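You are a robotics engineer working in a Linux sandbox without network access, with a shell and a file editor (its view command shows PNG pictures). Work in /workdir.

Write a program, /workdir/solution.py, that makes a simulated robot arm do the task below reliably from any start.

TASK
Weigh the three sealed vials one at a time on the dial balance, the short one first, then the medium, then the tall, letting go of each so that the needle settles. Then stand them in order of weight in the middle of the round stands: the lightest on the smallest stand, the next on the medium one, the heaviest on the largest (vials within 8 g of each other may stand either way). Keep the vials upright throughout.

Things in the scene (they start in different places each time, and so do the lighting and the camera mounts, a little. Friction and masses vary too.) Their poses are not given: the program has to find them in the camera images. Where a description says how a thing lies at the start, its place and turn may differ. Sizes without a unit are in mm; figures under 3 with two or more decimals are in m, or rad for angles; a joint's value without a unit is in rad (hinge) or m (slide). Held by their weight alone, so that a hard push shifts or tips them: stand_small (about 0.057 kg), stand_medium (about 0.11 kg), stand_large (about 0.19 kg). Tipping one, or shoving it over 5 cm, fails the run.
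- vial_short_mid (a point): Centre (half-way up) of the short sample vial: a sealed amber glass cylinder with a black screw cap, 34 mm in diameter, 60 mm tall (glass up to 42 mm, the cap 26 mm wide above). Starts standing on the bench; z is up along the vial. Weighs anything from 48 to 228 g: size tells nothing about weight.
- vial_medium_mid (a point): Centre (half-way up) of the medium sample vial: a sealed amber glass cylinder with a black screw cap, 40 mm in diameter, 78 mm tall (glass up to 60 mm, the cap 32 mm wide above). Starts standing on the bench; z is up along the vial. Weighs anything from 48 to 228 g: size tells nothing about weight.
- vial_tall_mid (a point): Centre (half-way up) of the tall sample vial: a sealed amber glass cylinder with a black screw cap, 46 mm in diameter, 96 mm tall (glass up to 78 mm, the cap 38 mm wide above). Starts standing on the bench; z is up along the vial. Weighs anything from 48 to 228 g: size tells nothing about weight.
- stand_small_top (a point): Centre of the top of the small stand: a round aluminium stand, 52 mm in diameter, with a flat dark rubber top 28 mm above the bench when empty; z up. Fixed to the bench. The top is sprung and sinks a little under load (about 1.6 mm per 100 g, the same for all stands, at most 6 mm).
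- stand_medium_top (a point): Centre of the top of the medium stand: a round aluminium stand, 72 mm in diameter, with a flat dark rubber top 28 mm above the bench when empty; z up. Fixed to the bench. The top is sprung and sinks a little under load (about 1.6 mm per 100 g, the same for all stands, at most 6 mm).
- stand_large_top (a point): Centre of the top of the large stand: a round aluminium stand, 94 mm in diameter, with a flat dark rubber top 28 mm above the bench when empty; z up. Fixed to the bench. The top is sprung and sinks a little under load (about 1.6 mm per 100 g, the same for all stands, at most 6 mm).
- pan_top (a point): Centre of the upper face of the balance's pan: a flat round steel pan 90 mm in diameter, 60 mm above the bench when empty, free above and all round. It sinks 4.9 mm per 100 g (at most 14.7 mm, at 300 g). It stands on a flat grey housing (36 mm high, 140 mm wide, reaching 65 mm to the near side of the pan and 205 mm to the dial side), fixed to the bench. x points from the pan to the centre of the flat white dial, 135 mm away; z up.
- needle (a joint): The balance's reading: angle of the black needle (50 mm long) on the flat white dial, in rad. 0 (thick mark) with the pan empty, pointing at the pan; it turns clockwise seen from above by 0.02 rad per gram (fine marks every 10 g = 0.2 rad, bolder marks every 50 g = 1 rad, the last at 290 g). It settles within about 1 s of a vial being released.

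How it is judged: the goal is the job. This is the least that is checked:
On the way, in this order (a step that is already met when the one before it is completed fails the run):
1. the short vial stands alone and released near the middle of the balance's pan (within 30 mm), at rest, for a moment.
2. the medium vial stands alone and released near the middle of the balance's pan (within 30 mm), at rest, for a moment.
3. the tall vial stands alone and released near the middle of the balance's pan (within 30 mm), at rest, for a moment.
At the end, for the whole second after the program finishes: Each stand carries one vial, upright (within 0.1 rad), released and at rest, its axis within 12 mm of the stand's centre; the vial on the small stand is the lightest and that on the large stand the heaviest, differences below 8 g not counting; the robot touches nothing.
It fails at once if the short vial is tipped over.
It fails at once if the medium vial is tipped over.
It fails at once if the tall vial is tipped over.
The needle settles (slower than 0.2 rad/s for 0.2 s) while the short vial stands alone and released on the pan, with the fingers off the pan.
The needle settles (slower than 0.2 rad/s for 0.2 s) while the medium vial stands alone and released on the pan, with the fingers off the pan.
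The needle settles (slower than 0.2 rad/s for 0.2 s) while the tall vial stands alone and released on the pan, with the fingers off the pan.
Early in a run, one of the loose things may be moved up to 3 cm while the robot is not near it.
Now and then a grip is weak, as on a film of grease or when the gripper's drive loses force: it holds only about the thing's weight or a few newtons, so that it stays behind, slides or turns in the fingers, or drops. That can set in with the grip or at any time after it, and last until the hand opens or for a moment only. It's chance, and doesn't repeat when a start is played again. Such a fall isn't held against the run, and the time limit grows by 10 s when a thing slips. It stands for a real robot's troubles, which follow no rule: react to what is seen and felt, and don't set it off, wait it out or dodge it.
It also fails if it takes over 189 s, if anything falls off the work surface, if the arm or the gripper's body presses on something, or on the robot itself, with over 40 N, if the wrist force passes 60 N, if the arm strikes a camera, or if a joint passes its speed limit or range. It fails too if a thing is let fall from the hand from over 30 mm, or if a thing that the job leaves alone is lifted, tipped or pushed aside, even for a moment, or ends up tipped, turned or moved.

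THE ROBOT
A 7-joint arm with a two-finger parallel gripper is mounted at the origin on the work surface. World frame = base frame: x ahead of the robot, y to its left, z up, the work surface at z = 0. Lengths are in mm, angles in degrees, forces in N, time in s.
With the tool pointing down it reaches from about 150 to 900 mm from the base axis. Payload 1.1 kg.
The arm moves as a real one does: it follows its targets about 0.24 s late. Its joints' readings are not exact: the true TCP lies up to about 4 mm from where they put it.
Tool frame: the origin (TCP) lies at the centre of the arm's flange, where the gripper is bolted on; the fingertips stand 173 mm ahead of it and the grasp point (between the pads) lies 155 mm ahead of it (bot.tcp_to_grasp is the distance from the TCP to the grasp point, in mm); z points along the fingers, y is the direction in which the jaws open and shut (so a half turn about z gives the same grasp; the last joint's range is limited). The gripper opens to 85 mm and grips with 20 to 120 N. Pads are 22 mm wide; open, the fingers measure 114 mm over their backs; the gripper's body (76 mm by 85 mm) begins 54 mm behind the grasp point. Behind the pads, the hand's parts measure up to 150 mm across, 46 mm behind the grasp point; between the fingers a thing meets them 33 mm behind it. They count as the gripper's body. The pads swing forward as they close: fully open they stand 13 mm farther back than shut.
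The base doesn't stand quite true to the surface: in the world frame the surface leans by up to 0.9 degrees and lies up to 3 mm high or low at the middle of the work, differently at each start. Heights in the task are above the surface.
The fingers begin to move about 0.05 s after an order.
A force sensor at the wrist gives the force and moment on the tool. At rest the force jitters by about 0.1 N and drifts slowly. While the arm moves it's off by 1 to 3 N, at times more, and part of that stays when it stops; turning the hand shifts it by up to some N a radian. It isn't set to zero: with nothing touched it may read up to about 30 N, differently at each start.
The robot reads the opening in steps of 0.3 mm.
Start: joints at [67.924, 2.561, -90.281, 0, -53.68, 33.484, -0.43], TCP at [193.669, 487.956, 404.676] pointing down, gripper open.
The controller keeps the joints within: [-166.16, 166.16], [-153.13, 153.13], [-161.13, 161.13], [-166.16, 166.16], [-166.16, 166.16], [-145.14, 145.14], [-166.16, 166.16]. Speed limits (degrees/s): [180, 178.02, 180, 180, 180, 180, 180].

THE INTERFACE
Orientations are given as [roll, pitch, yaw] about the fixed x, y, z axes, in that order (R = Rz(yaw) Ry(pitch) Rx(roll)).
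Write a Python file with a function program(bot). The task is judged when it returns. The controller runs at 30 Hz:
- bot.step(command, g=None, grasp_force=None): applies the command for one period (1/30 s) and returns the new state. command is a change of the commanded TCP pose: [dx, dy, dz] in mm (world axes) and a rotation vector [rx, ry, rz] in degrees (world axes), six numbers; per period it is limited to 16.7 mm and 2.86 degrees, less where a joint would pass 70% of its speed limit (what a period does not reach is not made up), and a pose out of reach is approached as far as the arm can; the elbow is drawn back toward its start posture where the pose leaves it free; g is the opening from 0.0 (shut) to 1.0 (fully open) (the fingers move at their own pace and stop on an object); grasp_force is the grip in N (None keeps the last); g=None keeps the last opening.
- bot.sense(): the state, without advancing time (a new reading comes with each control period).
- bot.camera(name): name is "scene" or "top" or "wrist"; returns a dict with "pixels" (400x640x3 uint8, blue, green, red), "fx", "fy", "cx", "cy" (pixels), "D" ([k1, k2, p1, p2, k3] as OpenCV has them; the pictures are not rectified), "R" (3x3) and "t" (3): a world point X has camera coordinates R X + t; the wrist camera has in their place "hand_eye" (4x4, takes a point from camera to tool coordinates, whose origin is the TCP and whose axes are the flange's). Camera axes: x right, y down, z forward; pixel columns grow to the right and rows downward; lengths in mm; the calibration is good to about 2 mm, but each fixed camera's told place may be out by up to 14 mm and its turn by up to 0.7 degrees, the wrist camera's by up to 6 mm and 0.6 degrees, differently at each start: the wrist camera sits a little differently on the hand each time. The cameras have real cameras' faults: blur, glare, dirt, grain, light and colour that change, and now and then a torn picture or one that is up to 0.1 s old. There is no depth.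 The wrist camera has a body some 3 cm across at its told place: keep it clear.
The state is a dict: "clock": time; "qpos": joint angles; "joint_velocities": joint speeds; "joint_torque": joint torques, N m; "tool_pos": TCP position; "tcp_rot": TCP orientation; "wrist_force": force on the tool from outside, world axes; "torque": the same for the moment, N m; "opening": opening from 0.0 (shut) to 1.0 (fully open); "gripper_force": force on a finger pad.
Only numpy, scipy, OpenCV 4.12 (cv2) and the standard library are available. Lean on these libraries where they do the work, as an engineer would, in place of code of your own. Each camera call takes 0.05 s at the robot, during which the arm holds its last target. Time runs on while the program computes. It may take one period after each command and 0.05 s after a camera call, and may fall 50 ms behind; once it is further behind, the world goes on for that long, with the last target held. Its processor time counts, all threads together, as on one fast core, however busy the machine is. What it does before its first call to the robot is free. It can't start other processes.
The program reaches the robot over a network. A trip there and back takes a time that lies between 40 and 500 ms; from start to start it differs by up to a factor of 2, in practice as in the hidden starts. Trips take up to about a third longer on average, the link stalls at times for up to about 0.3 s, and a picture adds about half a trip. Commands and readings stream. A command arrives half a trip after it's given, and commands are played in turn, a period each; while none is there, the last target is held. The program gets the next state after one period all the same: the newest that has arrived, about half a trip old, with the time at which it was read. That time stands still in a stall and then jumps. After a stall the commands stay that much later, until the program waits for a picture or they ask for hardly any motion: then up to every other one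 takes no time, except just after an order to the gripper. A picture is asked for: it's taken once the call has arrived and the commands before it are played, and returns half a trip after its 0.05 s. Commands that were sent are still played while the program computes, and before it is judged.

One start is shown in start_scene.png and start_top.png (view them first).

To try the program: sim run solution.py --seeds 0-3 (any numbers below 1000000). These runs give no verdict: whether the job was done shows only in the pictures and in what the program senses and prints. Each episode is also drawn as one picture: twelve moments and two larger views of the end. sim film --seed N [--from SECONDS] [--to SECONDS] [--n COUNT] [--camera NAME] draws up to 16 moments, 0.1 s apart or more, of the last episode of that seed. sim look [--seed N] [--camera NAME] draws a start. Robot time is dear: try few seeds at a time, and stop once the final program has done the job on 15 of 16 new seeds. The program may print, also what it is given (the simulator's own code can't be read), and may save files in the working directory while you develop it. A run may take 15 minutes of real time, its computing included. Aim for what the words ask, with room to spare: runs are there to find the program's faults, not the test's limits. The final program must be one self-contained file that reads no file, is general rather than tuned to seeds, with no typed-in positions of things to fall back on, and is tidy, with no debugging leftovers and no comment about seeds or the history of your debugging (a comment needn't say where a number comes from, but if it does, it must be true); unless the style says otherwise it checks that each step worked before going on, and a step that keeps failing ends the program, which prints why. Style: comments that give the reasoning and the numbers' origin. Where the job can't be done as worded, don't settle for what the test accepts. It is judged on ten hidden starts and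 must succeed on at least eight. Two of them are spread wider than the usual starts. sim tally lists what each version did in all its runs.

View /workdir/start_scene.png

View /workdir/start_top.png

```bash
cd /workdir; ls -la; sim --help; sim run --help; sim look --help; sim film --help; nproc; python3 -c "import cv2,scipy,numpy;print(cv2.__version__,scipy.__version__,numpy.__version__)"
```

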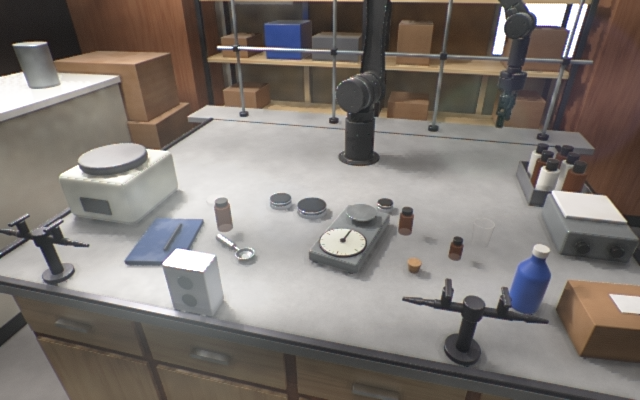

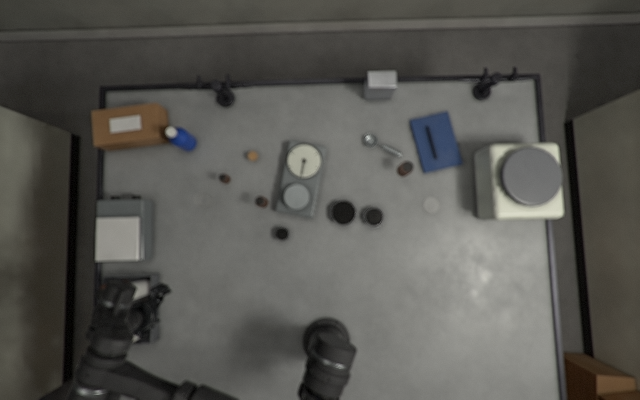

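```text
total 600
drwxr-xr-x  3 agent agent   4096 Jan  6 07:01 .
drwxr-xr-x 23 root  root    4096 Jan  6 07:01 ..
drwxr-xr-x  2 agent agent   4096 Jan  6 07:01 pics
-rw-r--r--  1 agent agent 327556 Jan  1  1970 start_scene.png
-rw-r--r--  1 agent agent 272360 Jan  1  1970 start_top.png
usage: sim [-h] {run,look,film,tally} ...

positional arguments:
  {run,look,film,tally}

options:
  -h, --help            show this help message and exit
usage: sim run [-h] [--seeds SEEDS] [--film] program

positional arguments:
  program

options:
  -h, --help     show this help message and exit
  --seeds SEEDS
  --film
usage: sim look [-h] [--seed SEED] [--camera CAMERA]

options:
  -h, --help       show this help message and exit
  --seed SEED
  --camera CAMERA
usage: sim film [-h] [--seed SEED] [--from START] [--to STOP] [--n N]
                [--camera CAMERA]

options:
  -h, --help       show this help message and exit
  --seed SEED
  --from START
  --to STOP
  --n N
  --camera CAMERA
4
4.12.0 1.16.1 2.3.5
```

```bash
cd /workdir; for s in 1 2 3 4 5 6; do for c in scene top; do sim look --seed $s --camera $c; done; done; sim look --seed 1 --camera wrist; ls pics; sim tally
```

```text
picture: /workdir/pics/look_1.png
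picture: /workdir/pics/look_2.png
picture: /workdir/pics/look_3.png
picture: /workdir/pics/look_4.png
picture: /workdir/pics/look_5.png
picture: /workdir/pics/look_6.png
picture: /workdir/pics/look_7.png
picture: /workdir/pics/look_8.png
picture: /workdir/pics/look_9.png
picture: /workdir/pics/look_10.png
picture: /workdir/pics/look_11.png
picture: /workdir/pics/look_12.png
picture: /workdir/pics/look_13.png
look_1.png
look_10.png
look_11.png
look_12.png
look_13.png
look_2.png
look_3.png
look_4.png
look_5.png
look_6.png
look_7.png
look_8.png
look_9.png
no runs yet
```

```bash
cd /workdir; python3 -c "
import cv2,numpy as np
I=[cv2.imread(f'pics/look_{i}.png') for i in range(1,14)]
print([i.shape for i in I])
cv2.imwrite('m1.png',np.vstack([np.hstack(I[2*k:2*k+2]) for k in range(3)]))
cv2.imwrite('m2.png',np.vstack([np.hstack(I[2*k:2*k+2]) for k in range(3,6)]))
"
```

View /workdir/m1.png

View /workdir/m2.png

View /workdir/pics/look_13.png

```text
[(400, 640, 3), (400, 640, 3), (400, 640, 3), (400, 640, 3), (400, 640, 3), (400, 640, 3), (400, 640, 3), (400, 640, 3), (400, 640, 3), (400, 640, 3), (400, 640, 3), (400, 640, 3), (400, 640, 3)]
```

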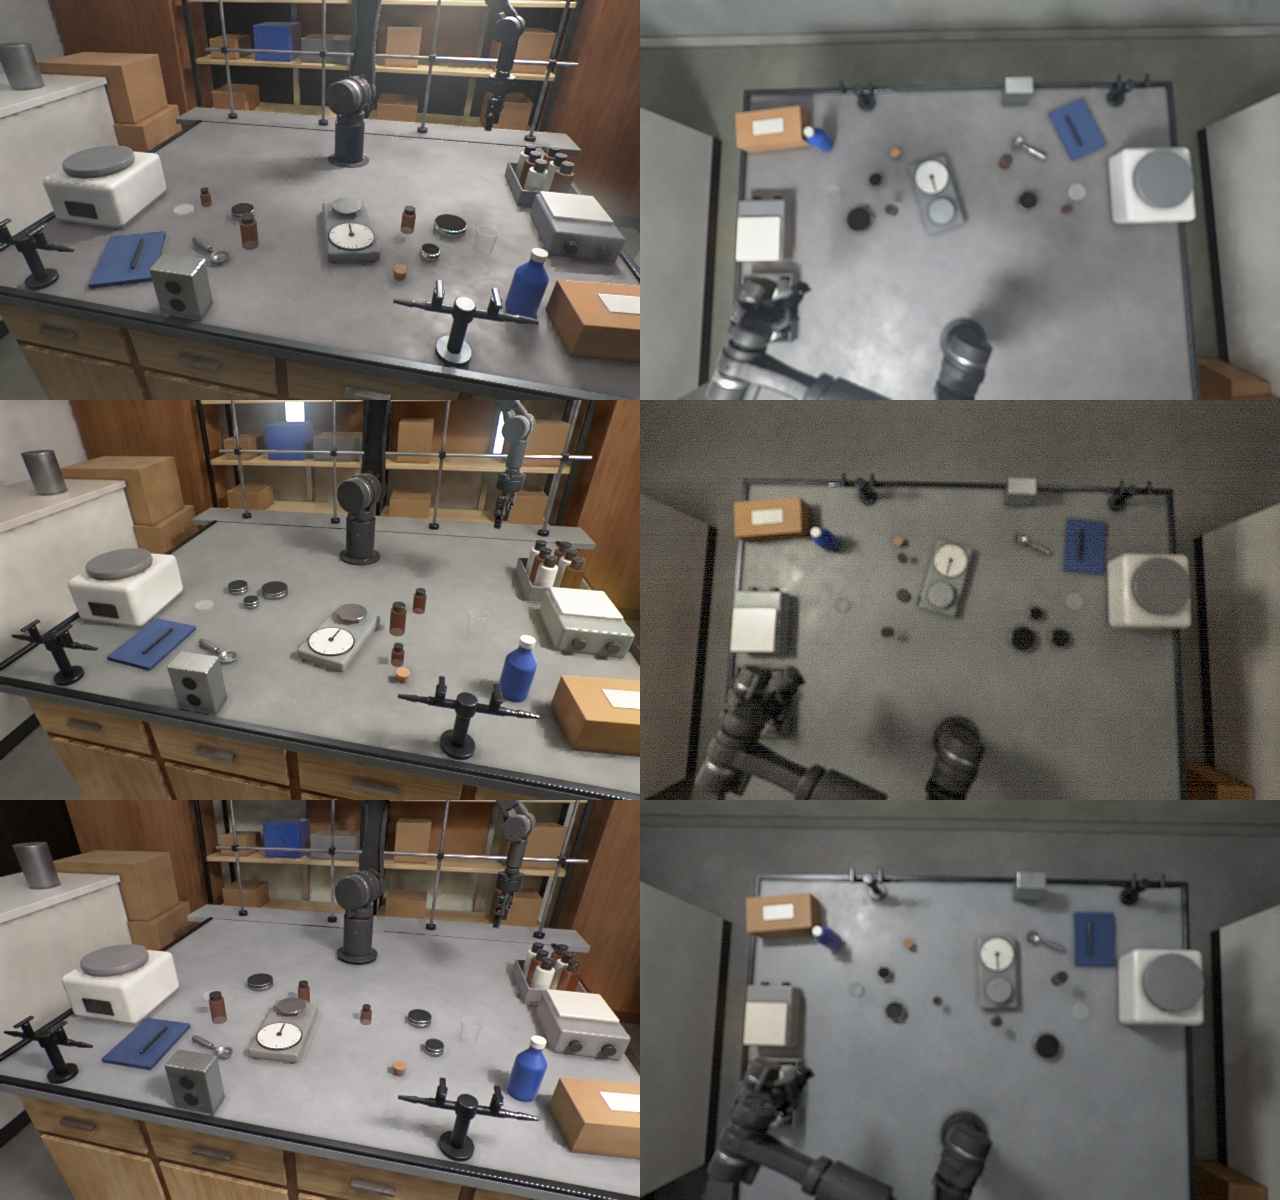

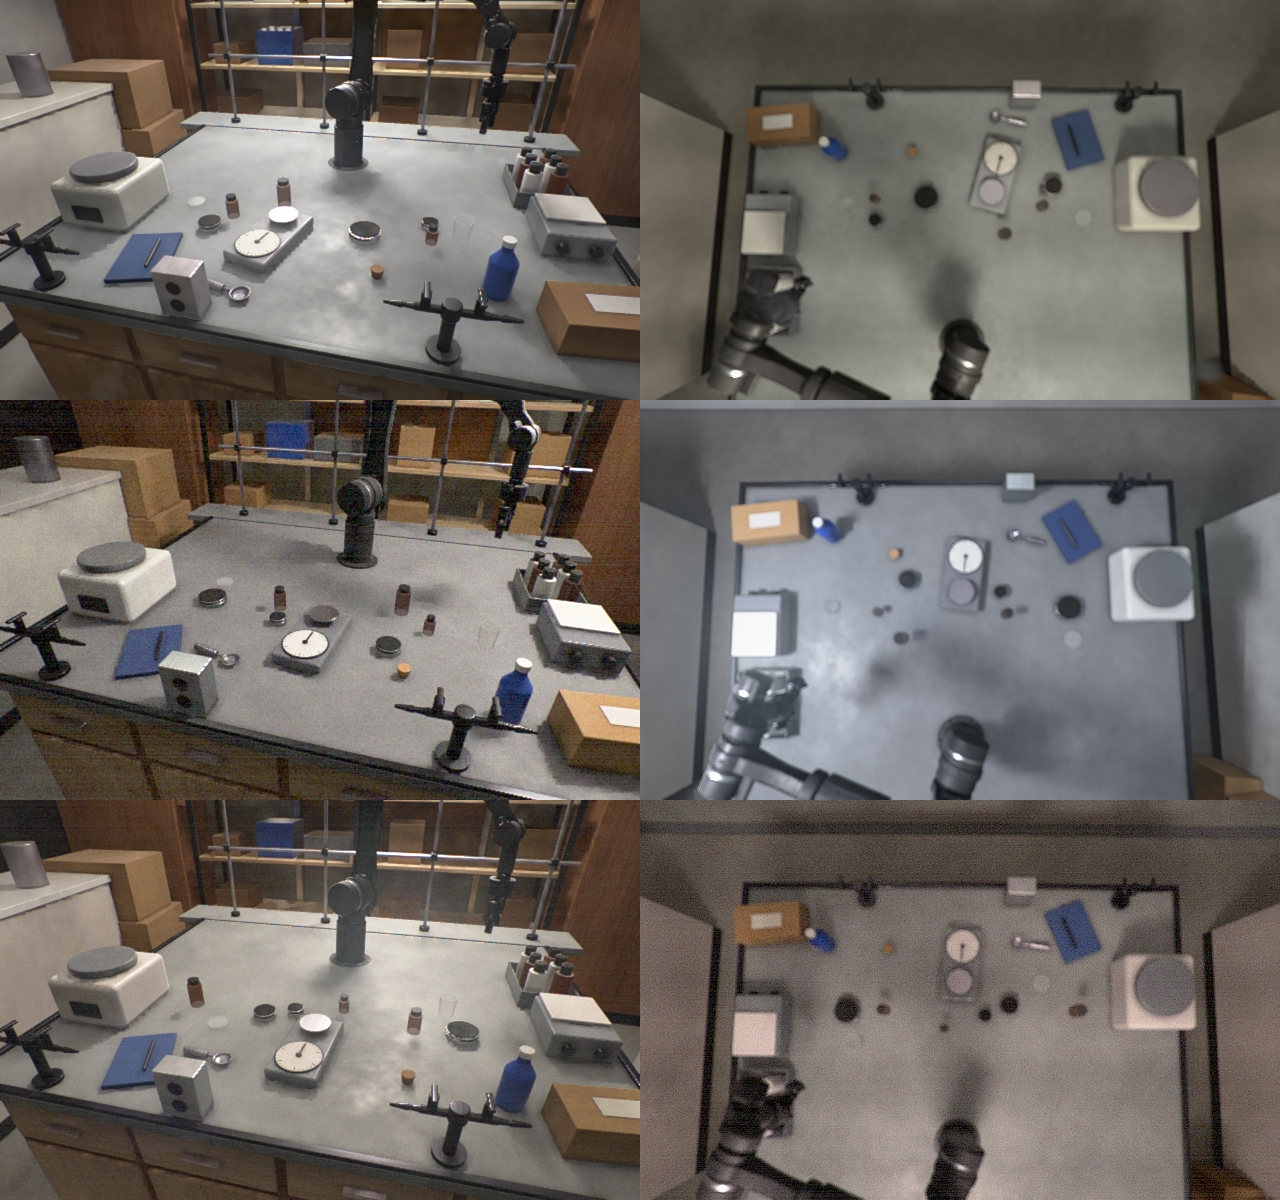

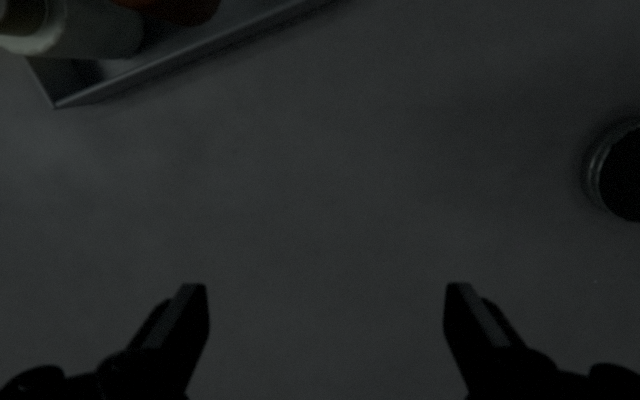

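```bash
cd /workdir; mkdir -p data; cat > probe.py <<'E'
import numpy as np, pickle
def program(bot):
    np.set_printoptions(precision=3,suppress=True)
    print(bot.sense(), bot.tcp_to_grasp, [a for a in dir(bot) if not a.startswith('_')])
    for n in ("scene","top","wrist"):
        c=bot.camera(n); print(n,{k:v for k,v in c.items() if k!='pixels'}, bot.sense()['clock'])
        if 'R' in c: print(-np.array(c['R']).T@c['t'])
    for i in range(30):
        s=bot.step([3,0,0,0,0,0] if i<10 else [0]*6); print(s['clock'],s['tool_pos'],s['wrist_force'])
E
sim run probe.py --seeds 1
```

```text
seed 1: ran (3.01 s)
  peaks (forces smoothed over 0.04 s; joint_speed as a share of its limit): {'wrist_N': 0.42, 'joint_speed': 0.05}
  printed:
    {'clock': 0.0, 'qpos': array([ 67.925,   2.59 , -90.328,   0.005, -53.682,  33.484,  -0.43 ]), 'joint_velocities': array([-0.136, -0.009,  0.16 ,  0.147,  0.112,  0.094,  0.068]), 'joint_torque': array([ -0.315, -22.734,  26.896,  -0.695,   1.585,   0.011,   0.035]), 'tool_pos': array([193.587, 487.817, 403.994]), 'tcp_rot': array([-179.995,    0.084,   68.354]), 'wrist_force': array([ 0.791, -5.073, -2.297]), 'torque': array([-0.052,  0.009, -0.059]), 'gripper_force': 0.0, 'opening': 0.9999999999999999} 154.70000000000002 ['IKError', 'camera', 'sense', 'step', 'tcp_to_grasp']
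    scene {'fx': 390.7, 'fy': 390.15, 'cx': 324.14, 'cy': 202.49, 'D': array([-0.055,  0.062, -0.001,  0.001, -0.021]), 'R': array([[-0.213,  0.977,  0.013],
           [ 0.475,  0.115, -0.872],
           [-0.854, -0.18 , -0.489]]), 't': array([ 102.928, -187.932, 1620.538])} 0.1417
    [1494.673  212.828  626.667]
    top {'fx': 360.09444444444443, 'fy': 359.6388888888889, 'cx': 323.3777777777778, 'cy': 199.73888888888888, 'D': array([-0.056,  0.064,  0.001,  0.001, -0.021]), 'R': array([[-0.02 , -1.   , -0.007],
           [-0.995,  0.021, -0.093],
           [ 0.093,  0.006, -0.996]]), 't': array([  17.612,  508.478, 1312.854])} 0.375
    [ 384.445   -0.119 1354.492]
    wrist {'fx': 407.2888888888889, 'fy': 407.2888888888889, 'cx': 325.4333333333333, 'cy': 199.92222222222222, 'D': array([0., 0., 0., 0., 0.]), 'hand_eye': array([[ 0.   , -0.951, -0.308, 78.202],
           [ 1.   ,  0.   , -0.   , -3.81 ],
           [ 0.   , -0.308,  0.951, 30.757],
           [ 0.   ,  0.   ,  0.   ,  1.   ]])} 0.5917
    0.6167 [193.665 488.009 404.392] [ 0.801 -5.046 -2.268]
    0.65 [193.665 488.009 404.394] [ 0.818 -4.972 -2.329]
    0.6917 [193.665 488.011 404.394] [ 0.783 -5.024 -2.342]
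    0.7167 [193.665 488.009 404.394] [ 0.772 -5.025 -2.292]
    0.7583 [193.665 488.01  404.393] [ 0.636 -4.913 -2.361]
    0.7833 [193.668 488.018 404.407] [ 0.753 -5.11  -2.632]
    0.8167 [193.798 488.057 404.573] [ 0.252 -4.792 -2.66 ]
    0.8417 [194.163 488.049 404.815] [ 0.19  -4.867 -2.383]
    0.8917 [195.748 487.972 405.474] [ 0.24  -5.233 -2.316]
    0.9167 [196.945 487.935 405.729] [-0.054 -4.85  -2.522]
    0.9417 [198.371 487.899 405.885] [ 0.061 -4.611 -2.282]
    0.975 [200.584 487.895 405.964] [ 1.093 -5.251 -2.573]
    1.0167 [203.704 487.923 405.907] [ 0.557 -5.523 -1.747]
    1.0583 [207.089 487.95  405.725] [-0.313 -5.529 -1.664]
    1.0917 [209.902 487.965 405.538] [-0.203 -4.512 -2.091]
    1.1083 [211.294 487.974 405.438] [ 0.161 -4.784 -2.711]
    1.1333 [213.274 487.983 405.285] [ 0.254 -4.781 -2.728]
    1.1583 [215.073 487.987 405.136] [ 0.229 -5.479 -3.357]
    1.2167 [218.371 487.964 404.836] [ 0.949 -4.881 -2.403]
    1.2583 [219.986 487.929 404.69 ] [ 0.987 -4.514 -2.402]
    1.2833 [220.71  487.912 404.635] [ 1.101 -4.714 -2.135]
    1.325 [221.597 487.897 404.595] [ 0.918 -4.746 -1.955]
    1.3583 [222.086 487.895 404.592] [ 1.029 -5.032 -2.134]
    1.3917 [222.437 487.9   404.613] [ 1.091 -4.988 -2.259]
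    1.425 [222.687 487.913 404.645] [ 1.224 -4.873 -2.343]
    1.45 [222.827 487.922 404.668] [ 1.055 -4.819 -2.38 ]
    1.4667 [222.904 487.93  404.681] [ 0.863 -4.767 -2.365]
    1.5167 [223.075 487.949 404.719] [ 0.631 -5.086 -2.086]
    1.5417 [223.14  487.958 404.736] [ 0.769 -4.94  -2.117]
    1.5833 [223.222 487.969 404.743] [ 0.635 -4.957 -2.252]
seed 1 drawn, picture: /workdir/pics/film_1_1.png
1 run
```

```bash
cd /workdir; cat > probe.py <<'E'
import numpy as np, pickle, os, glob
from scipy.spatial.transform import Rotation as Ro
def Rm(e): return Ro.from_euler('xyz',e,degrees=True)
def program(bot):
    np.set_printoptions(precision=2,suppress=True)
    out=[]
    s=bot.step([0]*6)
    for n in ("scene","top","wrist"):
        c=bot.camera(n); out.append((n,c,bot.sense()))
    print(c['hand_eye'],c['fx'],c['cx'],c['cy'],bot.sense()['clock'])
    s=bot.sense(); P=[np.array(s['tool_pos']),Rm(s['tcp_rot'])]
    def go(p,e):
        p=np.array(p,float); R=Rm(e); d=p-P[0]; r=(R*P[1].inv()).as_rotvec(degrees=True)
        n=int(max(np.linalg.norm(d)/300,np.linalg.norm(r)/45,.4)*1.3*30)
        u=np.linspace(0,1,n+1); w=np.diff(u*u*(3-2*u))
        for k in w: bot.step(list(d*k)+list(r*k))
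        P[0],P[1]=p,R
        for i in range(22): s=bot.step([0]*6)
        c=bot.camera('wrist'); s=bot.sense(); out.append(('wrist',c,s))
        print(round(s['clock'],2),s['tool_pos']-p,s['tcp_rot'],s['qpos'],s['wrist_force'])
    go([520,280,500],[180,0,20])
    go([600,0,500],[180,0,0])
    go([520,-280,500],[180,0,-20])
    go([520,-150,350],[180,0,-60])
    go([560,0,350],[180,0,0])
    go([520,150,350],[180,0,60])
    k=len(glob.glob('data/s*.pkl'))
    pickle.dump(out,open(f'data/s{os.getpid()}_{int(abs(out[0][1]["t"][0])*100)}.pkl','wb'))
E
sim run probe.py --seeds 1-4; ls data
```

```text
seed 1: ran (16.52 s, 0.05 s of it while the program computed)
  peaks (forces smoothed over 0.04 s; joint_speed as a share of its limit): {'wrist_N': 0.8, 'joint_speed': 0.35}
  printed:
    [[ 0.   -0.95 -0.31 78.2 ]
     [ 1.    0.   -0.   -3.81]
     [ 0.   -0.31  0.95 30.76]
     [ 0.    0.    0.    1.  ]] 407.2888888888889 325.4333333333333 199.92222222222222 0.6083
    3.24 [-0.2   0.12  0.3 ] [-179.99   -0.03   20.02] [ 27.94   9.85 -71.77   0.   -53.74  44.61   7.92] [-0.41 -5.02 -2.3 ]
    5.46 [-0.05  0.19  0.29] [-180.     -0.03    0.02] [ -0.36  11.1  -70.46   0.   -53.13  45.28  -0.38] [-0.69 -4.96 -2.25]
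    7.66 [0.03 0.09 0.28] [179.98  -0.03 -19.98] [-28.66   9.81 -71.86  -0.02 -53.5   44.8   -8.68] [-1.43 -4.82 -2.09]
    9.75 [ 0.1  -0.16  0.41] [-179.99   -0.04  -60.  ] [-16.51   6.55 -92.66  -0.02 -50.53  30.22  43.5 ] [-1.28 -3.96 -2.02]
    12.43 [-0.   -0.18  0.27] [179.98  -0.04  -0.01] [ -0.41   9.03 -90.01  -0.02 -49.95  30.98  -0.4 ] [-0.71 -5.45 -2.19]
    15.12 [ 0.08 -0.26  0.31] [179.97  -0.01  60.  ] [ 15.65   6.58 -92.62  -0.02 -50.72  30.06 -44.34] [ 0.74 -5.22 -2.23]
seed 2: ran (16.47 s)
  peaks (forces smoothed over 0.04 s; joint_speed as a share of its limit): {'wrist_N': 0.84, 'joint_speed': 0.35}
  printed:
    [[ 0.   -0.95 -0.31 78.2 ]
     [ 1.    0.   -0.   -3.8 ]
     [ 0.   -0.31  0.95 30.75]
     [ 0.    0.    0.    1.  ]] 407.2888888888889 325.4333333333333 199.92222222222222 0.5833
    3.22 [-0.2   0.11  0.3 ] [-179.99   -0.03   20.02] [ 27.94   9.85 -71.77   0.   -53.74  44.61   7.92] [-0.63 -2.43 -7.65]
    5.43 [-0.05  0.18  0.29] [-180.     -0.03    0.02] [ -0.36  11.1  -70.46   0.   -53.13  45.28  -0.38] [-0.78 -2.02 -7.51]
    7.62 [0.07 0.18 0.28] [180.    -0.03 -19.98] [-28.66   9.81 -71.86   0.   -53.5   44.8   -8.69] [-0.85 -2.22 -7.55]
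    9.77 [ 0.1  -0.13  0.39] [-179.99   -0.04  -60.  ] [-16.51   6.55 -92.66  -0.02 -50.53  30.21  43.5 ] [-0.97 -2.1  -7.57]
    12.45 [-0.01 -0.28  0.28] [179.95  -0.04  -0.  ] [ -0.41   9.03 -90.01  -0.05 -49.95  30.98  -0.4 ] [-0.58 -2.43 -7.68]
    15.13 [ 0.04 -0.12  0.3 ] [179.99  -0.03  59.99] [ 15.65   6.58 -92.62   0.02 -50.72  30.06 -44.34] [-0.2  -2.13 -7.51]
seed 3: ran (16.86 s, 0.07 s of it while the program computed)
  peaks (forces smoothed over 0.04 s; joint_speed as a share of its limit): {'wrist_N': 0.8, 'joint_speed': 0.35}
  printed:
    [[ 0.   -0.95 -0.31 78.2 ]
     [ 1.    0.   -0.   -3.81]
     [ 0.   -0.31  0.95 30.76]
     [ 0.    0.    0.    1.  ]] 407.2888888888889 325.4333333333333 199.92222222222222 0.6667
    3.36 [-0.18  0.09  0.3 ] [-179.99   -0.03   20.02] [ 27.93   9.85 -71.77   0.   -53.73  44.61   7.92] [ 2.54 -0.57 -0.07]
    5.56 [-0.07  0.25  0.3 ] [-180.     -0.03    0.03] [ -0.35  11.09 -70.46   0.   -53.13  45.28  -0.38] [ 2.74 -0.35 -0.15]
    7.78 [0.07 0.19 0.28] [180.    -0.03 -19.98] [-28.66   9.81 -71.86   0.   -53.5   44.8   -8.69] [ 2.47 -0.71  0.03]
    9.88 [ 0.07 -0.26  0.42] [180.    -0.05 -60.  ] [-16.51   6.55 -92.66  -0.04 -50.53  30.22  43.49] [ 2.28 -0.98  0.27]
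    12.61 [-0.02 -0.27  0.27] [179.96  -0.04  -0.  ] [ -0.41   9.02 -90.01  -0.04 -49.95  30.98  -0.4 ] [ 2.48 -0.49 -0.06]
    15.43 [ 0.01 -0.09  0.29] [179.99  -0.03  60.  ] [ 15.66   6.58 -92.62   0.02 -50.72  30.06 -44.34] [ 2.54 -0.21  0.03]
seed 4: ran (16.93 s, 0.06 s of it while the program computed)
  peaks (forces smoothed over 0.04 s; joint_speed as a share of its limit): {'wrist_N': 1.04, 'joint_speed': 0.35}
  printed:
    [[ 0.   -0.95 -0.31 78.2 ]
     [ 1.    0.   -0.   -3.81]
     [ 0.   -0.31  0.95 30.76]
     [ 0.    0.    0.    1.  ]] 407.2888888888889 325.4333333333333 199.92222222222222 0.7167
    3.41 [-0.23  0.14  0.3 ] [-179.99   -0.03   20.02] [ 27.94   9.85 -71.78   0.   -53.74  44.61   7.92] [-6.21  0.46 -1.73]
    5.67 [-0.14  0.49  0.29] [-180.     -0.03    0.05] [ -0.33  11.08 -70.47   0.   -53.13  45.27  -0.37] [-6.13  0.61 -1.71]
    7.9 [0.04 0.11 0.28] [179.98  -0.03 -19.98] [-28.66   9.81 -71.86  -0.02 -53.5   44.8   -8.69] [-5.68  1.23 -2.1 ]
    10.04 [ 0.1  -0.15  0.41] [-179.99   -0.04  -60.  ] [-16.51   6.55 -92.66  -0.02 -50.53  30.22  43.5 ] [-5.47  0.81 -1.89]
    12.77 [-0.01 -0.17  0.26] [179.98  -0.04  -0.01] [ -0.41   9.03 -90.01  -0.02 -49.95  30.98  -0.4 ] [-6.27  0.59 -1.75]
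    15.51 [ 0.07 -0.25  0.3 ] [179.97  -0.01  60.  ] [ 15.66   6.58 -92.62  -0.02 -50.72  30.06 -44.34] [-6.24 -0.66 -1.98]
seed 1 drawn, picture: /workdir/pics/film_5_1.png
seed 2 drawn, picture: /workdir/pics/film_5_2.png
seed 3 drawn, picture: /workdir/pics/film_5_3.png
seed 4 drawn, picture: /workdir/pics/film_5_4.png
4 run
s2485_10292.pkl
s2487_13645.pkl
s2490_13932.pkl
s2491_10240.pkl
```

```bash
cd /workdir; python3 -c "
import cv2,numpy as np,pickle,glob
for k,f in enumerate(sorted(glob.glob('data/s*.pkl'))):
    o=pickle.load(open(f,'rb'))
    I=[c['pixels'] for n,c,s in o[3:]]
    cv2.imwrite(f'm{k}.png',np.vstack([np.hstack(I[2*j:2*j+2]) for j in range(3)]))
"
```

View /workdir/m0.png

View /workdir/m1.png

View /workdir/m2.png

View /workdir/m3.png

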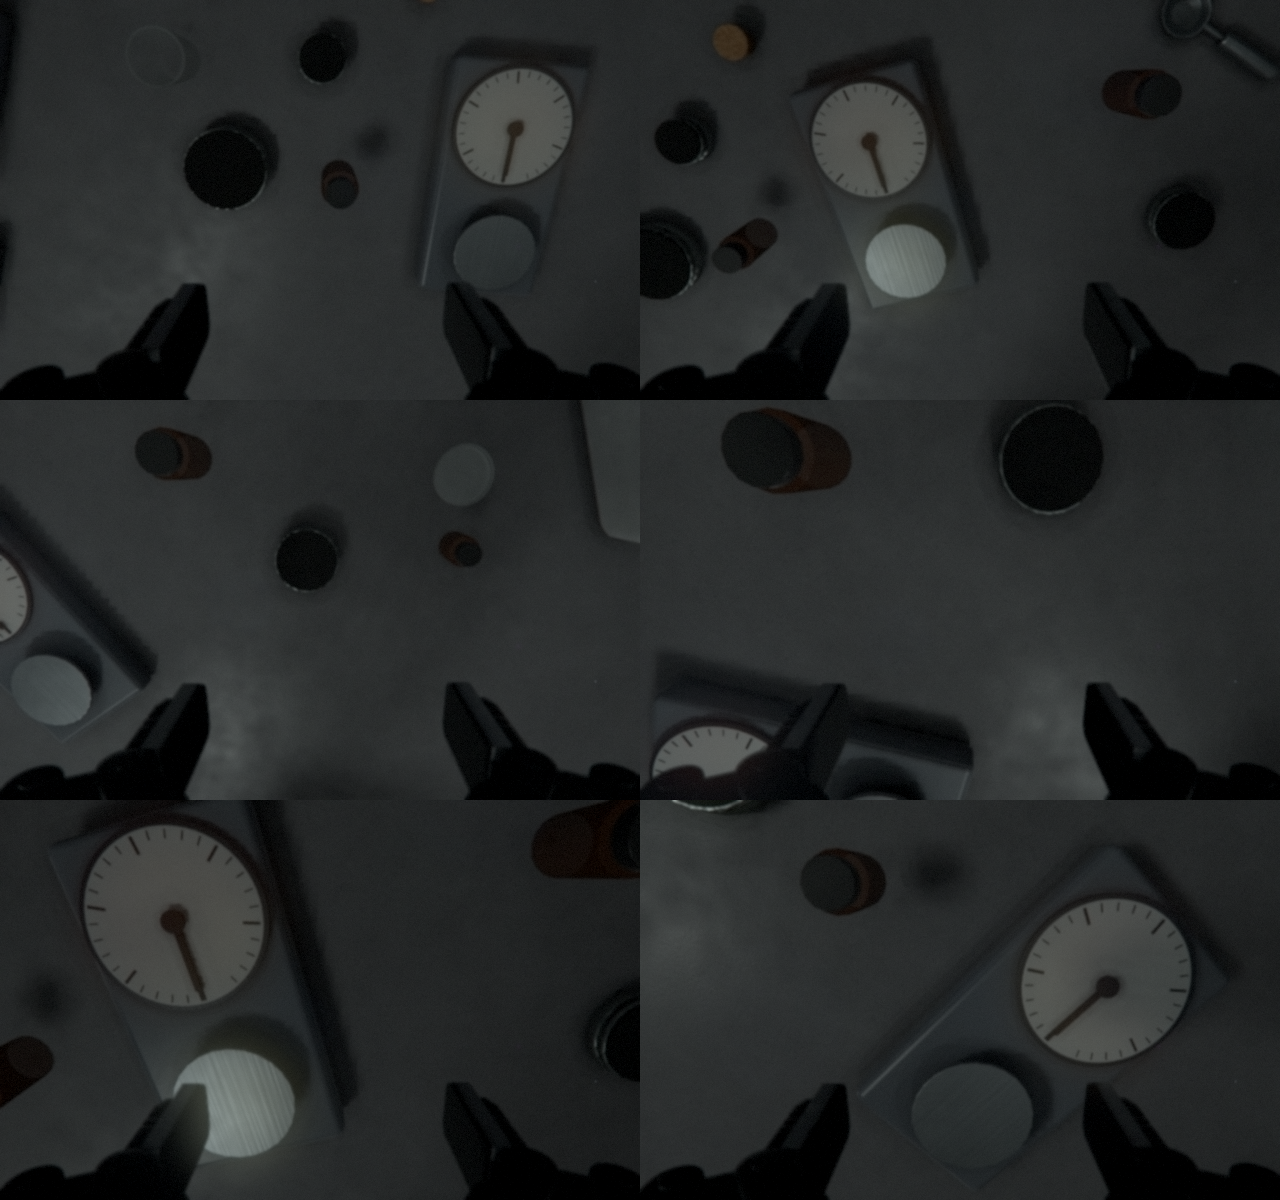

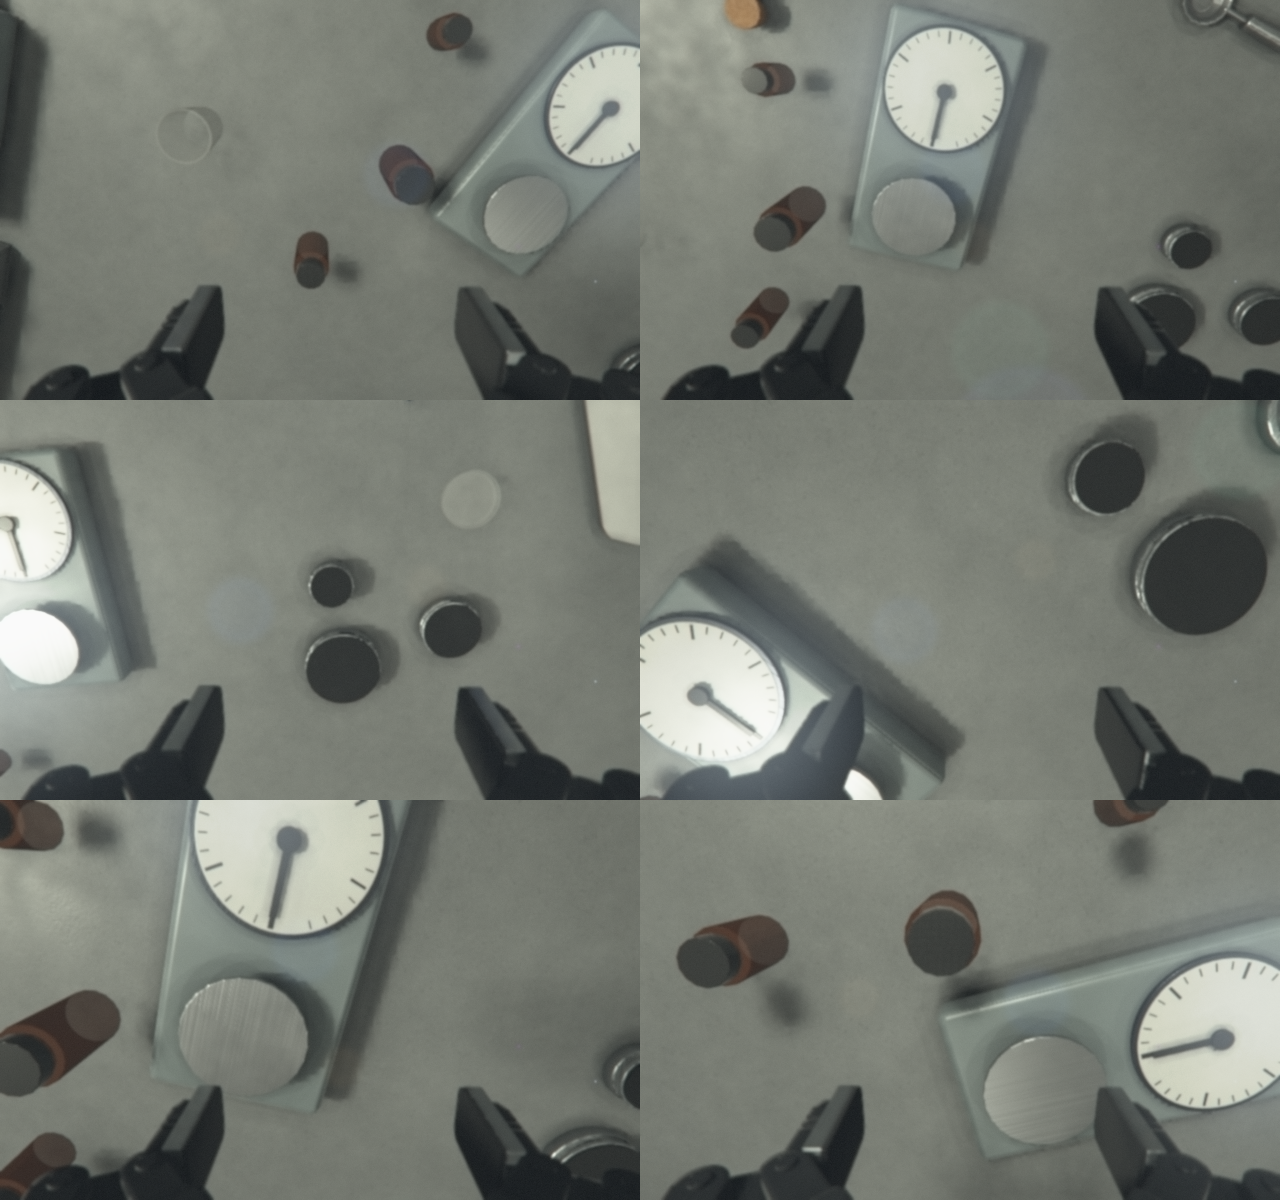

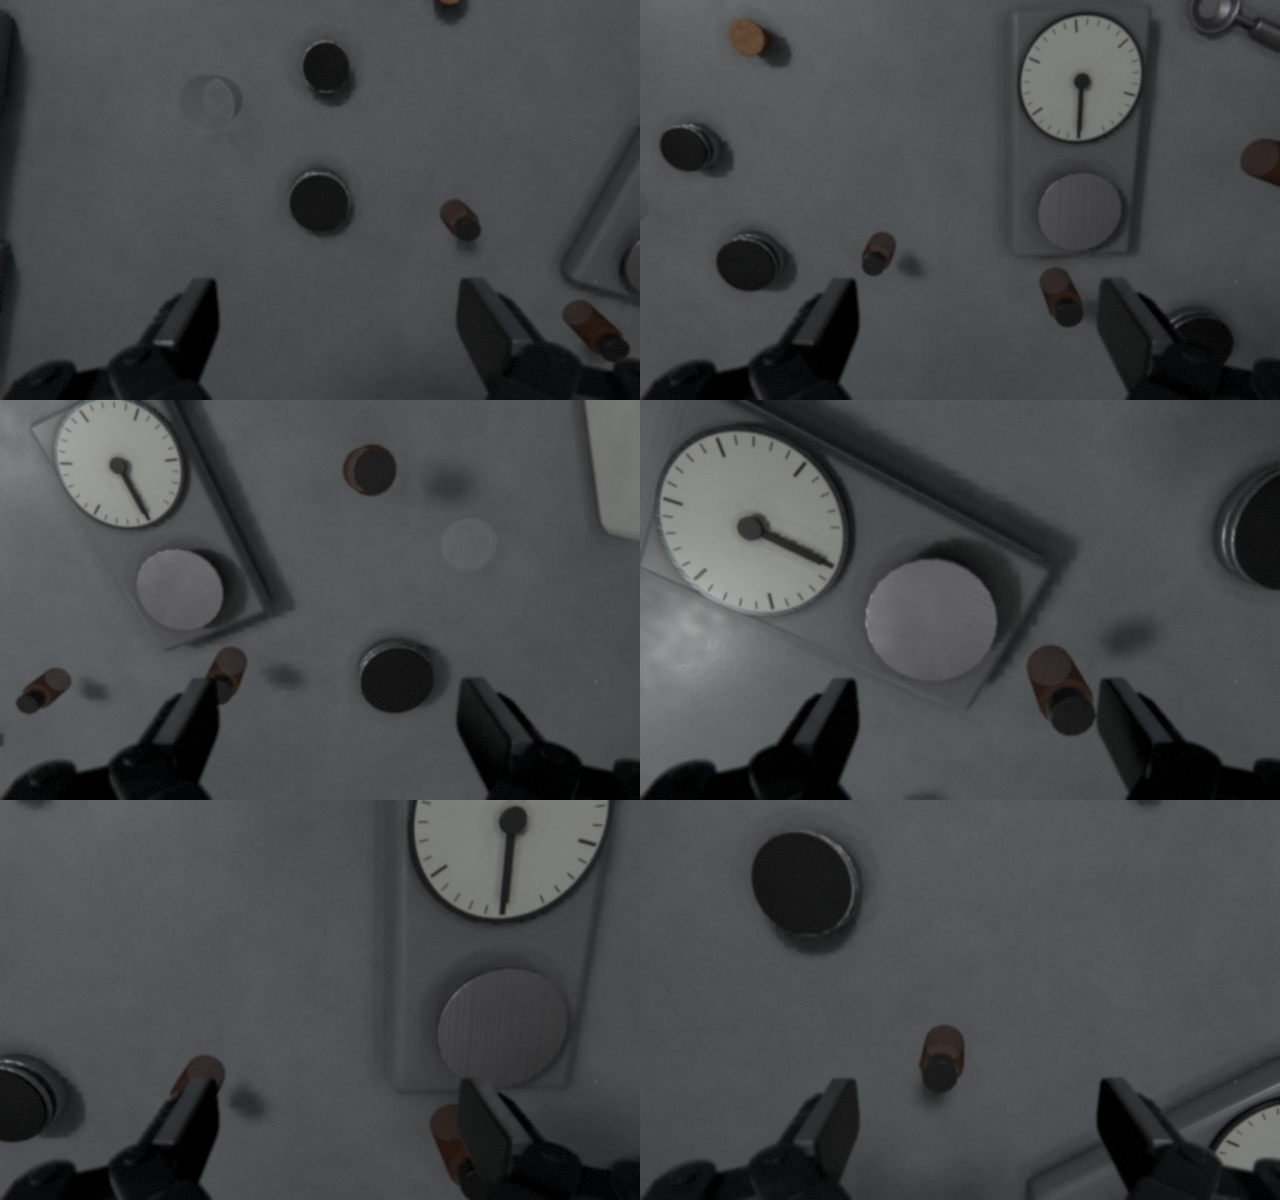

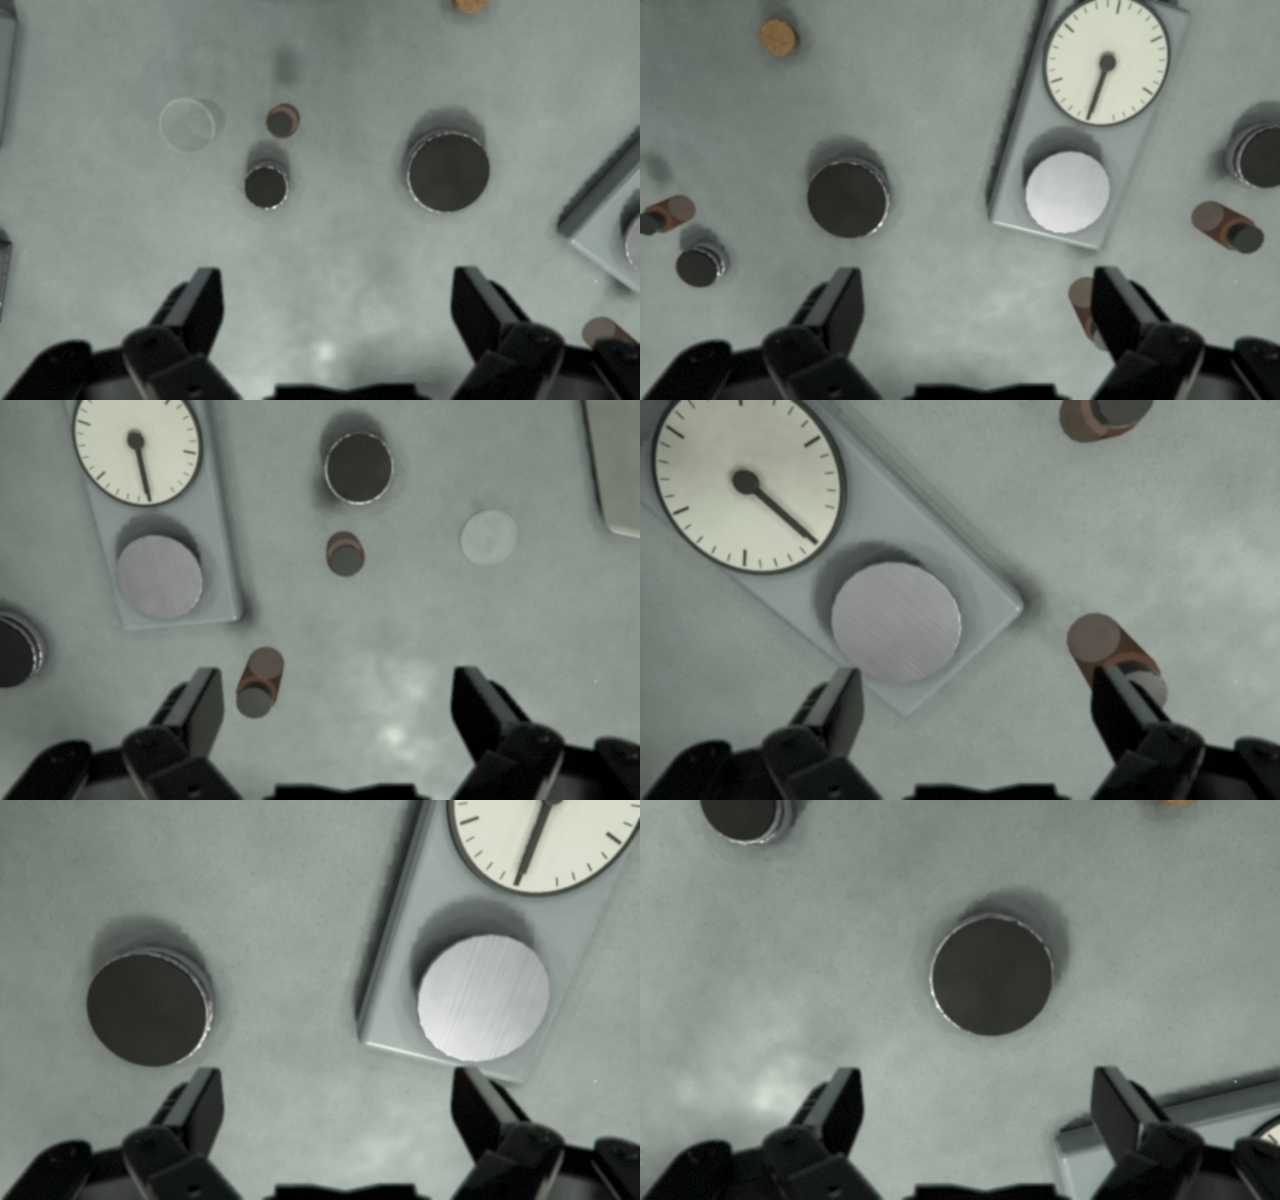

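```bash
cd /workdir; python3 -c "
import cv2,numpy as np,pickle,glob
def crop(k,x,y,w=160,g=1):
    m=cv2.imread(f'm{k}.png')[y:y+w,x:x+w]
    return cv2.resize(np.clip(m*float(g),0,255).astype('u1'),(400,400),interpolation=cv2.INTER_CUBIC)
T=[crop(1,1120,495,g=1.5),crop(3,70,930,g=1.5),crop(2,730,810,g=2),crop(0,700,400,g=3),crop(1,660,880,g=1.5),crop(3,1040,590,g=1.5),crop(1,120,270,130,g=2),crop(0,420,270,130,g=3),crop(2,130,40,g=2)]
cv2.imwrite('z.png',np.vstack([np.hstack(T[i:i+3]) for i in (0,3,6)]))
"
```

View /workdir/z.png

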